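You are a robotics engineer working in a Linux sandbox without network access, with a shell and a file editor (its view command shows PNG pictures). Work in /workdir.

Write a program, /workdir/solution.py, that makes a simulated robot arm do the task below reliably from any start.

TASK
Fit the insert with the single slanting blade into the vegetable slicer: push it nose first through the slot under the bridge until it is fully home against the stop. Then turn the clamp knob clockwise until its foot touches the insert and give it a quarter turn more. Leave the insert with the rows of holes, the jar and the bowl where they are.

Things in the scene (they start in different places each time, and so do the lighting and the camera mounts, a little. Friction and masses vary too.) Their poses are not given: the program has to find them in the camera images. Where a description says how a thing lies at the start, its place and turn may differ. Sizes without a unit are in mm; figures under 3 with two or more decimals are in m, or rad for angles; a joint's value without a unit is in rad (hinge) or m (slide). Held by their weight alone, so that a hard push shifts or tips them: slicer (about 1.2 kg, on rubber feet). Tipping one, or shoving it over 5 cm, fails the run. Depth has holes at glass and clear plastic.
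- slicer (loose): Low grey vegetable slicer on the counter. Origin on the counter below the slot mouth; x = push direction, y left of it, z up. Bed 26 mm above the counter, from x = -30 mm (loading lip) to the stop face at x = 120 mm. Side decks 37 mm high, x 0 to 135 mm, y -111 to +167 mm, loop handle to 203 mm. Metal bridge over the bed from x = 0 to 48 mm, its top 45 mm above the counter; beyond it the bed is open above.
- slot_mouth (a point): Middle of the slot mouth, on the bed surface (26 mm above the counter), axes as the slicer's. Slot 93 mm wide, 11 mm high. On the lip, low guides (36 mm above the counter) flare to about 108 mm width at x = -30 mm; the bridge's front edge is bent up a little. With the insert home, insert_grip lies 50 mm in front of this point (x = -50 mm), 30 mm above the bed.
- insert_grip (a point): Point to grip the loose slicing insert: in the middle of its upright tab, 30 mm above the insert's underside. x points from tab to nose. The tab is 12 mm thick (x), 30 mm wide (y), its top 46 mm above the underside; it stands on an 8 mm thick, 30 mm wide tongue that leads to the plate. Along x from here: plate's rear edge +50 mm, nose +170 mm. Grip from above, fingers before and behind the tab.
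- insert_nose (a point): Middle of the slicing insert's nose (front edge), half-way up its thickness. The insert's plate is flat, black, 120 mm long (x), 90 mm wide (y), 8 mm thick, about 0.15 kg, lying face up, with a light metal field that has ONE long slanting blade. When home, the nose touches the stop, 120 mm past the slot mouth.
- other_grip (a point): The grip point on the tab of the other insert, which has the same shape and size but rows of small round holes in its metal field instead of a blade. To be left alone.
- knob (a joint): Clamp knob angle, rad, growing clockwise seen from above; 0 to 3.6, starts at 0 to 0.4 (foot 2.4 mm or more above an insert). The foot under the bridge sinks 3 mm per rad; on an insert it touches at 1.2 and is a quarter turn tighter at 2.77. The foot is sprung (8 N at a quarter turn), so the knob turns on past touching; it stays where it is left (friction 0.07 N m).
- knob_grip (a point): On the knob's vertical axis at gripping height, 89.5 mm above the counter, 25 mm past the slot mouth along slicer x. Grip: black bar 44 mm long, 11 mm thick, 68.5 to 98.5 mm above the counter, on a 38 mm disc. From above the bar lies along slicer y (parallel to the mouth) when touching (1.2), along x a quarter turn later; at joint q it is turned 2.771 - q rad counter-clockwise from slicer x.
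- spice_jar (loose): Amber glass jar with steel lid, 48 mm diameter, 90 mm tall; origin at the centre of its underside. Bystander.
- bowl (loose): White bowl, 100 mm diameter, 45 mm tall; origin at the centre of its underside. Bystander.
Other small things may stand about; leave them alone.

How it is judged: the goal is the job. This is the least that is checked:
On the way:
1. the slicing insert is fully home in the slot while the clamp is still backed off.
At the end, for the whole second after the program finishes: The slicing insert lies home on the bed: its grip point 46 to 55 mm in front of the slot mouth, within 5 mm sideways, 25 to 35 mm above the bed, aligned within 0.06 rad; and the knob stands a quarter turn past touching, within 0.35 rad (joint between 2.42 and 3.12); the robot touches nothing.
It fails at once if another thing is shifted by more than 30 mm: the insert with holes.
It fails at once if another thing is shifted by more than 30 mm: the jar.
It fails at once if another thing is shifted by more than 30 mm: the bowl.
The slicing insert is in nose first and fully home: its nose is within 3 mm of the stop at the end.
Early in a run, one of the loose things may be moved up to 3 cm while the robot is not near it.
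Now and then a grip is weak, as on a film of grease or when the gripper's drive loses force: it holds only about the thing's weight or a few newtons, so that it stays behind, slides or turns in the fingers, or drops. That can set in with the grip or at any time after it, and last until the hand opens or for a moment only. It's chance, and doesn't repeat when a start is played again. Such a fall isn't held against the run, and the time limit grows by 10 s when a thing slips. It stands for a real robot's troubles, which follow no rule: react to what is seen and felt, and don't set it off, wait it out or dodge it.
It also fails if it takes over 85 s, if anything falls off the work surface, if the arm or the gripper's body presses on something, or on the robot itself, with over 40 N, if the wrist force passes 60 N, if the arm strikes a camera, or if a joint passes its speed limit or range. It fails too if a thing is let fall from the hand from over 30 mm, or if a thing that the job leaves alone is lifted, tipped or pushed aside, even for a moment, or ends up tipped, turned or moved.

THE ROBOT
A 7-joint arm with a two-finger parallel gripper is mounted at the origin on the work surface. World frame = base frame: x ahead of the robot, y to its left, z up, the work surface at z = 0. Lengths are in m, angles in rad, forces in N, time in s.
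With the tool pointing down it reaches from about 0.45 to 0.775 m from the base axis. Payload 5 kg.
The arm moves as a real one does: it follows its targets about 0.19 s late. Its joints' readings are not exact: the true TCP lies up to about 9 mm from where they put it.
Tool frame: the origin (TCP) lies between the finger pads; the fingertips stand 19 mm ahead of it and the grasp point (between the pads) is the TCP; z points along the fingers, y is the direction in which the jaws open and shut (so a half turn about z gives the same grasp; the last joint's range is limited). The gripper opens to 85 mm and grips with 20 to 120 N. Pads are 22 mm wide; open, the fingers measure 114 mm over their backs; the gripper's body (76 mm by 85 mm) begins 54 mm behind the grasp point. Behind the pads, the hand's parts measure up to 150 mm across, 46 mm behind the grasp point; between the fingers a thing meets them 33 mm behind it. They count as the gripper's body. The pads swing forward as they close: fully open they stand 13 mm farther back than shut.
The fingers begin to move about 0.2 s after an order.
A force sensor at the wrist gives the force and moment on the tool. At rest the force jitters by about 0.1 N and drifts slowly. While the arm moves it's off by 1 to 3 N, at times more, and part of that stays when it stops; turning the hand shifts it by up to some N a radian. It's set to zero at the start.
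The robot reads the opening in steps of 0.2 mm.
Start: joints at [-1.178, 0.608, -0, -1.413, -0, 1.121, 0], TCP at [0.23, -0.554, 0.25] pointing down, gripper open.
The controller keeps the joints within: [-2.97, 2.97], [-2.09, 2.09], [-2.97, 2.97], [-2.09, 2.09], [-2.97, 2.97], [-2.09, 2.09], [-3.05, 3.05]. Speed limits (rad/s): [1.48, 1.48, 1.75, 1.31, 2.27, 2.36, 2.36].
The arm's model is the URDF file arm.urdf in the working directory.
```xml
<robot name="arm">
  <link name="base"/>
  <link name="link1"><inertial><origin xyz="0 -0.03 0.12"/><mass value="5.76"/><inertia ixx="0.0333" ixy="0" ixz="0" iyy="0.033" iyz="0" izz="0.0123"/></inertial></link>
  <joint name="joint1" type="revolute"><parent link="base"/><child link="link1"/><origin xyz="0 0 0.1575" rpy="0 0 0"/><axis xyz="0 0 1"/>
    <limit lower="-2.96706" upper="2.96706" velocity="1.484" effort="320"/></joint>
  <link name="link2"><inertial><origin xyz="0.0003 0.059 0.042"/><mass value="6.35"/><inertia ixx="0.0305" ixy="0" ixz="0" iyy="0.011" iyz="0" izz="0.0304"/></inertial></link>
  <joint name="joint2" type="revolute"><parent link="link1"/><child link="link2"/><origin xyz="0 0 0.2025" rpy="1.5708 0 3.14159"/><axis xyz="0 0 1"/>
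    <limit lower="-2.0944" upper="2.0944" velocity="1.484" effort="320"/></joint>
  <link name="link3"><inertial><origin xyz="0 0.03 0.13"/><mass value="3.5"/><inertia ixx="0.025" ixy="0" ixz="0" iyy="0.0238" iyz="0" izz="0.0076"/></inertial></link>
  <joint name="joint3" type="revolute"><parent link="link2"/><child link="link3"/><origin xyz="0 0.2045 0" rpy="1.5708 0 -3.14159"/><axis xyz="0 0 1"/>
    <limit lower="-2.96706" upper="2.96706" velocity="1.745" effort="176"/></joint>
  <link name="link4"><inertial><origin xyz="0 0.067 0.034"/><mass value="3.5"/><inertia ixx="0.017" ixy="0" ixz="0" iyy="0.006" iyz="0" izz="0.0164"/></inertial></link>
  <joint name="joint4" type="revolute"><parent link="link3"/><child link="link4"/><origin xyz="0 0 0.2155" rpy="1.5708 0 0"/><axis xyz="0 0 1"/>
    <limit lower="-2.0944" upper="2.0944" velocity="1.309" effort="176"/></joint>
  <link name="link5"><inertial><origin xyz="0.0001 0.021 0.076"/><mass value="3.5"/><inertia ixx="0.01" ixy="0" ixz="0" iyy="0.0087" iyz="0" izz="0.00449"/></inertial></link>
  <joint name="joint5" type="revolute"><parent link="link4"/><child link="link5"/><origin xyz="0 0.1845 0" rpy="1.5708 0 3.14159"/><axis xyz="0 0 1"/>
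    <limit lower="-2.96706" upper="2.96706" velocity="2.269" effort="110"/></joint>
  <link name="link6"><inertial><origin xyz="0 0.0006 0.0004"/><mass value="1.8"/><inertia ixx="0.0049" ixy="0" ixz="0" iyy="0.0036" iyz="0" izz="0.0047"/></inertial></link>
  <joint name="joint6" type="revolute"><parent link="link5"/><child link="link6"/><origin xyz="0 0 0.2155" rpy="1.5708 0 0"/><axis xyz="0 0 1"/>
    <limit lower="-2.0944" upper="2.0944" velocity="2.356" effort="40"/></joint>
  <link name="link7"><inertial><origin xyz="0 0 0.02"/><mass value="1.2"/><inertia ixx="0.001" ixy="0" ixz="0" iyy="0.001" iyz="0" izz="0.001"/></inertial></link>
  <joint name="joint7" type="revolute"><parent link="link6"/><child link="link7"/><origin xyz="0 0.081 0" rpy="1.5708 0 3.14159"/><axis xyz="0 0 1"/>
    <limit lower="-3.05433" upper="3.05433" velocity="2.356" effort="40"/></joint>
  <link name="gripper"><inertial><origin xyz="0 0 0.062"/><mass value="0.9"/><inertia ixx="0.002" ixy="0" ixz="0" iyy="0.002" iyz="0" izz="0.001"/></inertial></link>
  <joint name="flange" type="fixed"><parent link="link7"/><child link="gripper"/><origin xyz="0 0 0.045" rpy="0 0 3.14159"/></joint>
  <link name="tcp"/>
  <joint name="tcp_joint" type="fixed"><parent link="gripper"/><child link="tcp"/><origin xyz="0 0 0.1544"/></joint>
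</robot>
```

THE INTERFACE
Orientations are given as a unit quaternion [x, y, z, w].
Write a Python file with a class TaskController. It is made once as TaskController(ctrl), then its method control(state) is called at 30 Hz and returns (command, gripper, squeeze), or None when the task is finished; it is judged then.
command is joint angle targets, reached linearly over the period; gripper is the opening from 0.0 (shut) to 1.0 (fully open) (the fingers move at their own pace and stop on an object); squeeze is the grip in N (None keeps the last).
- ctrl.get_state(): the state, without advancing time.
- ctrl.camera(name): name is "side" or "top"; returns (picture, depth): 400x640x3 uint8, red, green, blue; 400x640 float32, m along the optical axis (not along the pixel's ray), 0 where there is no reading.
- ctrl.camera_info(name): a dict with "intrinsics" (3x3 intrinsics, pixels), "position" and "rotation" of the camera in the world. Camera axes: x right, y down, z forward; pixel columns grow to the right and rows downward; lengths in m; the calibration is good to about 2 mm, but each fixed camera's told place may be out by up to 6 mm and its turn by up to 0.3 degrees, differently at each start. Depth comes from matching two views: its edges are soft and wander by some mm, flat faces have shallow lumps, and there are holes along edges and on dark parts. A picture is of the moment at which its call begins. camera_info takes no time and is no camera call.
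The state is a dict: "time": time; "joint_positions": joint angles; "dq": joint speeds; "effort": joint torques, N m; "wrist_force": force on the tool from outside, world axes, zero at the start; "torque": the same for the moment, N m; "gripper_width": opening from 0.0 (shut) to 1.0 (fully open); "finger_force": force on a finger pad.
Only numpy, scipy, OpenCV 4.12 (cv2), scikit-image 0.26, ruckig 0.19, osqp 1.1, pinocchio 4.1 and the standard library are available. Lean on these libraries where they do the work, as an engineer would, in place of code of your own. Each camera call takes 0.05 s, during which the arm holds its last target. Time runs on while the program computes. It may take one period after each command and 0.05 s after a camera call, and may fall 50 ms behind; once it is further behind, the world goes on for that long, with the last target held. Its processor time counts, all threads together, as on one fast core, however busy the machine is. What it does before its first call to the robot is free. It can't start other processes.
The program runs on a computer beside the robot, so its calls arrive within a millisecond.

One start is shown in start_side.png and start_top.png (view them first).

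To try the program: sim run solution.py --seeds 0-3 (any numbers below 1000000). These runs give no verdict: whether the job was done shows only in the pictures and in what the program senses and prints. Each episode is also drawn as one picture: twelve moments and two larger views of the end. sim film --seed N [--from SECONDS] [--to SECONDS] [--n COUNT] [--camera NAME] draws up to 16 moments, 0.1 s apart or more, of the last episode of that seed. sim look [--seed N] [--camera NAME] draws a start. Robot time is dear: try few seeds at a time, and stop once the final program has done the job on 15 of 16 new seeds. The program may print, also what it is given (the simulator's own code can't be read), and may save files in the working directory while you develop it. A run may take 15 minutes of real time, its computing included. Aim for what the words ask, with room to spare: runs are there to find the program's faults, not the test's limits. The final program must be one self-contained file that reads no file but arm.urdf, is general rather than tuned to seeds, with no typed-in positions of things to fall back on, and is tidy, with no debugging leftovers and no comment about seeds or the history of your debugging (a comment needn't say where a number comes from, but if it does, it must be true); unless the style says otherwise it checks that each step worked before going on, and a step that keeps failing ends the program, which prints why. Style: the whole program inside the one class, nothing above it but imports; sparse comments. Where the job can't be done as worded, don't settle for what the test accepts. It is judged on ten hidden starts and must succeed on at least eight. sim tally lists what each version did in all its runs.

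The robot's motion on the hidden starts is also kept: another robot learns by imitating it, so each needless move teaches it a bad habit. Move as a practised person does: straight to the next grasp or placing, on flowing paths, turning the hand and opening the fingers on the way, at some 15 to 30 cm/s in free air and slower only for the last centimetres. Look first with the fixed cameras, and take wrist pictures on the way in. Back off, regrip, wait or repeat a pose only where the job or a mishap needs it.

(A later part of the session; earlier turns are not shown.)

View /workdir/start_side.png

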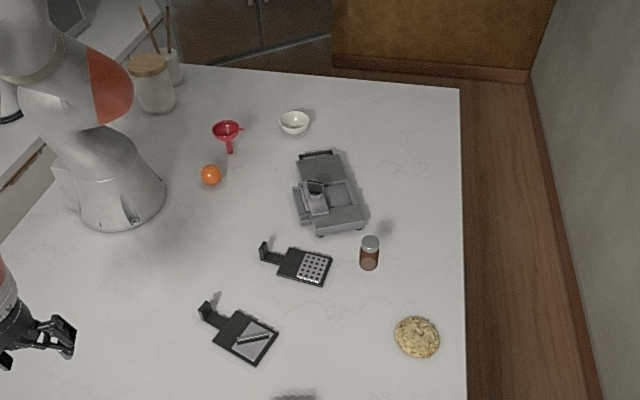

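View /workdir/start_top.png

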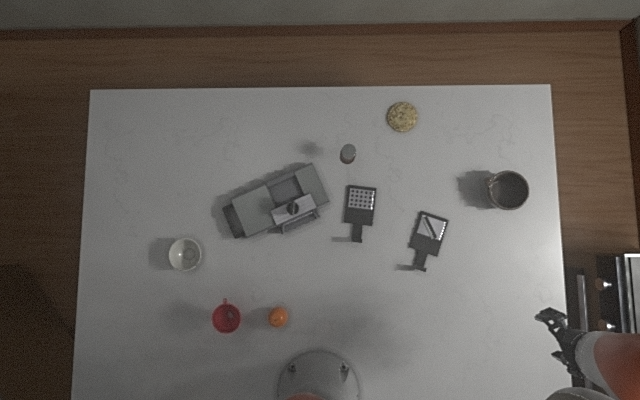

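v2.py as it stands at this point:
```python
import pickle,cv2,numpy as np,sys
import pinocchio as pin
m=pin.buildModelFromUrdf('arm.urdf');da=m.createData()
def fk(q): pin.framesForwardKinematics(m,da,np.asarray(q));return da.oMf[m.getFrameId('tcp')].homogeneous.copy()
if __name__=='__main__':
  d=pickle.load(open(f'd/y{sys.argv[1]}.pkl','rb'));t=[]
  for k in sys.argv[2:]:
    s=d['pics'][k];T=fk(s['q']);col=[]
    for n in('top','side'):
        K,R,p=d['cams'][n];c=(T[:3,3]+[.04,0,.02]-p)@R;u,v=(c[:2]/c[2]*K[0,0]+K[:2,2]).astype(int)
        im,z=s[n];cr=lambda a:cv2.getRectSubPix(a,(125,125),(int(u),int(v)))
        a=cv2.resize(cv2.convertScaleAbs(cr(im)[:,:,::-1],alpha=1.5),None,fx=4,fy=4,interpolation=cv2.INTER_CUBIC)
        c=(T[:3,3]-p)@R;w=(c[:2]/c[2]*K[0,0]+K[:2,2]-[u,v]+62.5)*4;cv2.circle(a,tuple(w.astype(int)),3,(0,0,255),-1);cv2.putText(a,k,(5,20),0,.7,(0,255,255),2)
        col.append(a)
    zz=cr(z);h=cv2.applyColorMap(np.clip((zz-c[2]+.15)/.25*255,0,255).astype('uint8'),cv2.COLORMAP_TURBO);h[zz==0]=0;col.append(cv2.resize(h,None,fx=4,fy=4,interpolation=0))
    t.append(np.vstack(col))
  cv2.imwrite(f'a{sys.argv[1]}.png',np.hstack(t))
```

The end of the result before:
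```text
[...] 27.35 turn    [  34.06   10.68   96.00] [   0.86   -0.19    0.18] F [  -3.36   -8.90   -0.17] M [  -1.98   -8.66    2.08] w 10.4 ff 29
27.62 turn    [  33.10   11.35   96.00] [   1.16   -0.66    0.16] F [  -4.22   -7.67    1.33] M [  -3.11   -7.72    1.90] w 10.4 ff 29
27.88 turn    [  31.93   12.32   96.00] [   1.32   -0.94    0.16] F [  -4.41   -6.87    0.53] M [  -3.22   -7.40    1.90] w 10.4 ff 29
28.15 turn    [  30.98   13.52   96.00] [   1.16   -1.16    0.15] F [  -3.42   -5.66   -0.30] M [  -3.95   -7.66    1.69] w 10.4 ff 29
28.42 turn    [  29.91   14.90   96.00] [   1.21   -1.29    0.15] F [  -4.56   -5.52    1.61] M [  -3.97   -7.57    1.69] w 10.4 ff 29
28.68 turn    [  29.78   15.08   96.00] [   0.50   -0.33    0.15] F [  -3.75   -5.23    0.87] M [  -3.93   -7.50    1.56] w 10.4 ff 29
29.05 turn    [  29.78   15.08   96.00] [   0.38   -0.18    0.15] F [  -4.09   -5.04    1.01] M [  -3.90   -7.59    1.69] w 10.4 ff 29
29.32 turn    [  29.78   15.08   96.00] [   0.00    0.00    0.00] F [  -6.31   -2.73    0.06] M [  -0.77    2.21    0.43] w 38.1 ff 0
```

```bash
cd /workdir; cat > h.py <<'E'
from v2 import *
from scipy.optimize import least_squares
np.set_printoptions(precision=1,suppress=True,linewidth=200)
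ims=[];allr=[]
for i in range(3):
  d=pickle.load(open(f'd/y{i}.pkl','rb'));K,R,p=d['cams']['side'];v,u=np.mgrid[:400,:640]
  for k,s in d['pics'].items():
    if k=='0':continue
    T=fk(s['q']);im,z=s['side'];P=np.stack([(u-K[0,2])/K[0,0]*z,(v-K[1,2])/K[1,1]*z,z],-1)[z>0]@R.T+p-T[:3,3]
    P=P[np.hypot(P[:,0],P[:,1])<.07];e=(p-T[:3,3])[:2];e/=np.linalg.norm(e);l=np.array([-e[1],e[0]])
    Q=P[(P[:,2]>.115)&(P[:,2]<.145)&(abs(P[:,:2]@l)<.028)]
    r=least_squares(lambda c:np.hypot(*(Q[:,:2]-c[:2]).T)-.0375,[0,0],loss='cauchy',f_scale=.003);c=r.x
    rr=np.hypot(*(P[:,:2]-c).T);m=abs((P[:,:2]-c)@l)<.025
    allr.append([np.median(rr[m&(abs(P[:,2]-h)<.005)])*1e3 for h in np.arange(.09,.21,.01)])
    print(i,'%-9s'%k,len(Q),c*1e3,np.array(allr[-1]))
    if k in('hover','pre','up','overknob'):
        a,h=np.meshgrid(np.arange(-.07,.07,.0005),np.arange(.2,.06,-.0005))
        W=T[:3,3]+np.dstack([c[0]+a*l[0],c[1]+a*l[1],h]);C=(W-p)@R;uv=(C[...,:2]/C[...,2:]*K[0,0]+K[:2,2]).astype('f')
        a2=a/.0375;W=T[:3,3]+np.dstack([c[0]+.0375*(np.sin(a2)*l[0]+np.cos(a2)*e[0]),c[1]+.0375*(np.sin(a2)*l[1]+np.cos(a2)*e[1]),h]);C=(W-p)@R;uv2=(C[...,:2]/C[...,2:]*K[0,0]+K[:2,2]).astype('f')
        ims.append(np.vstack([cv2.remap(im[...,::-1],w,None,cv2.INTER_CUBIC) for w in(uv,uv2)]))
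cv2.imwrite('a.png',cv2.convertScaleAbs(np.vstack([np.hstack(ims[:6]),np.hstack(ims[6:])]),alpha=1.5))
E
python h.py
```

View /workdir/a.png

```text
0 hover     248 [-4.3 -0.8] [36.  37.  37.1 37.2 37.6 37.6 38.8 42.4 46.7 49.5 51.2 52.1]
0 low       214 [-3.8  2. ] [36.3 34.9 36.2 37.4 37.4 37.5 39.3 42.6 47.2 50.8 53.1 54.1]
0 closed    212 [-4.5  0.9] [33.1 34.9 36.1 37.5 37.5 37.6 38.8 42.4 47.  50.6 52.8 53.9]
0 pre       204 [-2.9  0.2] [23.6 28.2 35.4 37.2 38.  37.1 37.2 41.7 46.8 50.5 53.8 55.4]
0 touch     197 [-4.1 -0.8] [23.5 28.5 36.  37.5 37.8 37.  37.3 39.3 45.5 49.2 52.3 54.5]
0 home      218 [-3.  -1.1] [25.4 31.  37.6 39.  37.7 35.9 35.3 38.7 44.6 48.8 51.6 54. ]
0 up        225 [-3.3 -0.6] [22.3 28.7 35.3 37.6 37.3 37.6 37.1 41.2 47.9 52.7 54.9 55.8]
0 overknob  220 [-1.8 -2.1] [24.4 30.3 35.8 37.5 37.5 37.3 37.1 42.  47.4 50.5 51.6 51.9]
0 turned    205 [-1.7 -2.1] [32.2 35.3 36.2 37.  37.8 37.9 36.7 41.  46.2 49.5 51.8 52.6]
0 end       231 [-1.7 -1.7] [37.5 36.  37.4 37.6 37.7 37.5 38.2 42.6 49.3 50.2 50.8 51.9]
1 hover     274 [-1.9 -1.1] [29.  32.6 36.5 37.4 37.4 37.6 38.1 42.1 46.3 49.6 51.3 52.3]
1 low       207 [-5.5 -1.9] [28.3 32.1 35.4 36.8 37.4 37.8 39.4 43.5 47.3 50.9 52.7 53.7]
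1 closed    197 [-3.4 -1.5] [28.4 33.4 36.6 37.7 37.6 37.2 38.6 42.6 46.6 49.7 51.  51.9]
1 pre       224 [-2.2 -0.4] [23.1 28.3 34.9 37.6 37.6 37.3 37.1 39.  44.7 48.7 51.  53.4]
1 touch     202 [-0.2 -1.5] [24.5 29.9 35.1 37.2 37.5 37.6 37.1 38.9 43.4 47.6 49.9 50.6]
1 home      208 [ 1.1 -1.7] [25.3 31.  36.2 37.3 37.6 37.4 37.2 41.2 47.5 51.1 52.8 53.9]
1 up        250 [ 0.5 -3.4] [25.9 32.4 37.9 38.  37.3 37.  35.9 37.8 43.1 47.9 50.2 51.4]
1 overknob  241 [-0.4 -1.2] [37.6 37.9 38.  38.  37.1 36.8 36.4 40.3 45.9 49.6 50.7 51.5]
1 turned    205 [ 1.  -3.7] [36.1 36.  35.4 37.3 37.9 37.  36.4 39.6 44.5 46.8 47.7 48.7]
1 end       273 [ 1.7 -0.7] [38.1 37.7 37.6 38.1 37.8 36.5 36.1 40.6 47.1 49.9 51.5 52.8]
2 hover     290 [-1.2 -3.5] [27.2 31.9 35.9 37.5 37.7 37.6 38.2 42.5 46.8 49.9 51.6 52.4]
2 low       266 [-1.4 -4.3] [27.1 31.8 36.1 37.4 37.7 37.6 38.1 41.5 45.9 49.3 51.4 52.4]
2 closed    250 [-2.  -3.6] [27.  31.8 35.5 37.2 37.6 37.7 38.6 42.7 46.6 49.5 51.8 53.3]
2 pre       187 [ 0.5 -7.4] [22.6 29.9 35.6 37.5 37.6 37.4 37.2 42.3 46.2 51.  51.5 52. ]
2 touch     200 [ 0.2 -6.9] [26.  31.1 36.1 38.2 37.6 37.1 37.  39.9 45.8 50.7 53.  53.7]
2 home      211 [-1.3 -9.4] [24.6 30.3 36.3 37.4 37.7 37.1 36.9 43.8 48.3 50.8 52.7 54. ]
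2 up        229 [  0.5 -10.8] [23.5 30.1 36.5 37.8 38.  36.7 35.2 39.  44.2 48.1 50.1 50.6]
2 overknob  246 [-0.1 -8.1] [32.5 32.1 36.6 37.1 37.3 38.  37.1 42.9 47.5 50.8 51.5 53.3]
2 turned    223 [-1.5 -8.9] [37.8 37.  38.3 37.1 37.4 37.6 36.9 41.7 46.  49.1 50.8 52.4]
2 end       254 [ 0.6 -8.5] [35.8 35.4 35.2 37.4 37.7 37.2 36.7 41.1 47.1 49.8 51.6 53.2]
```

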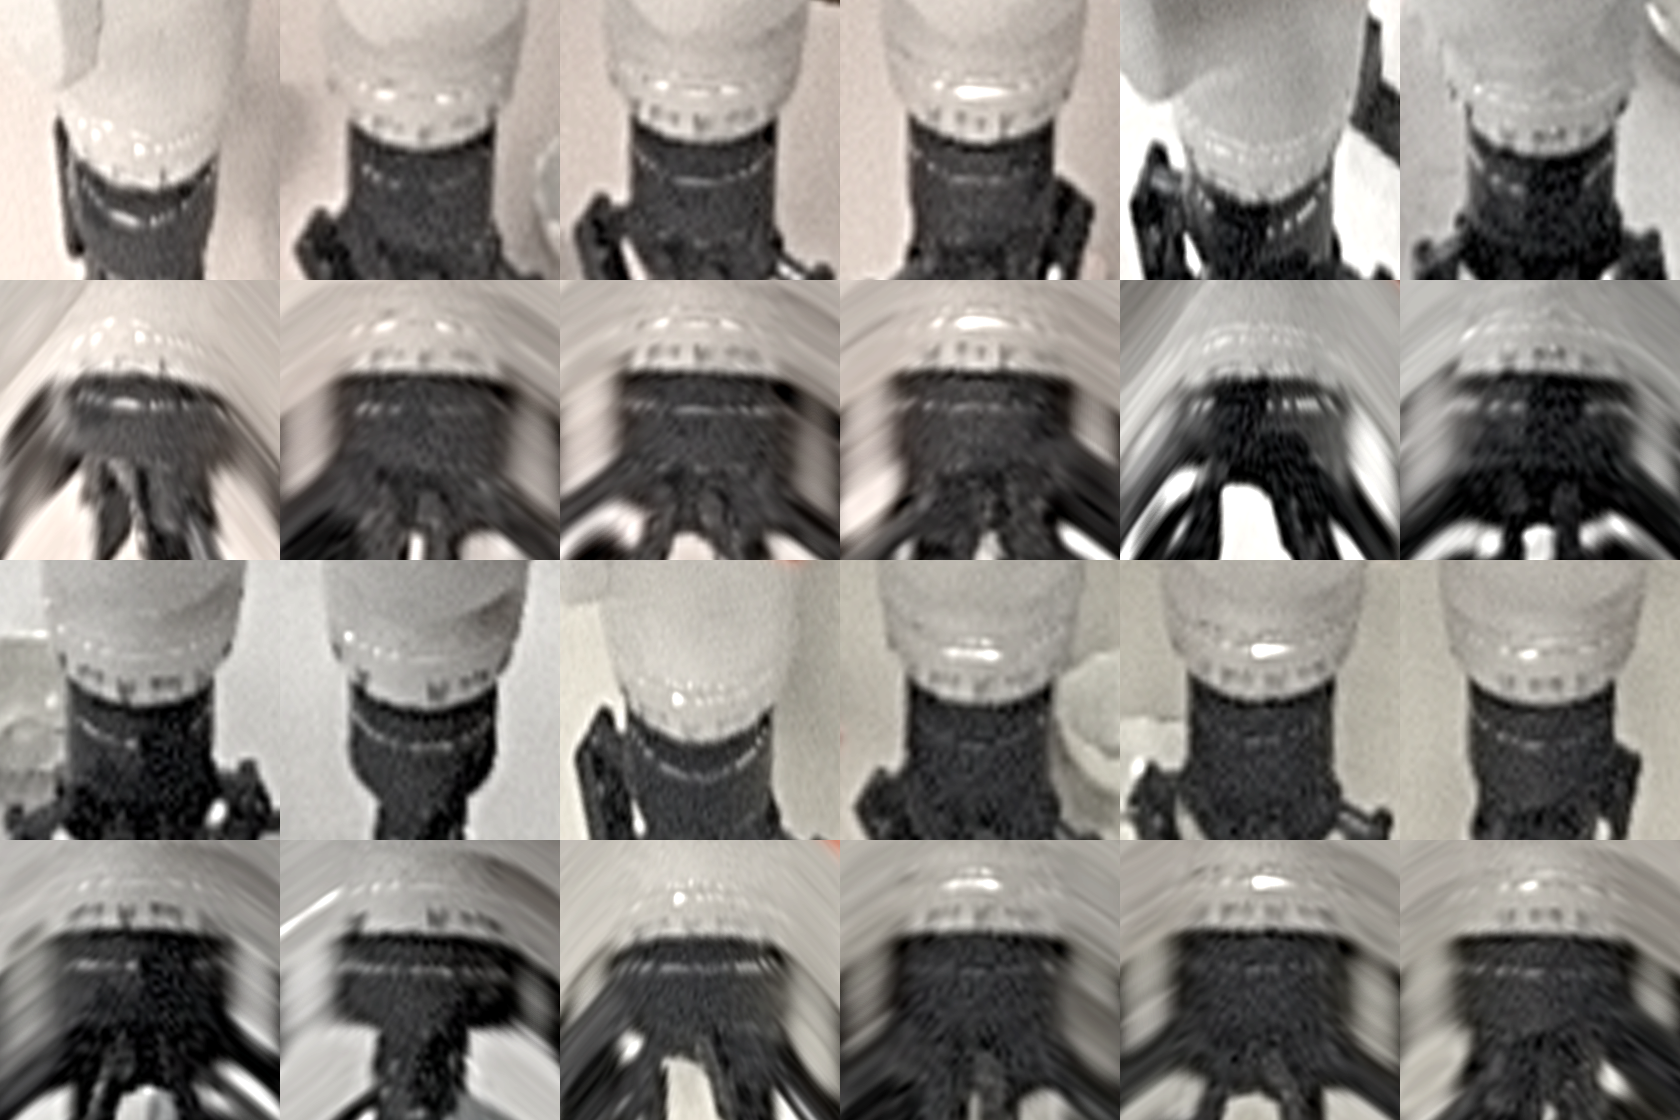

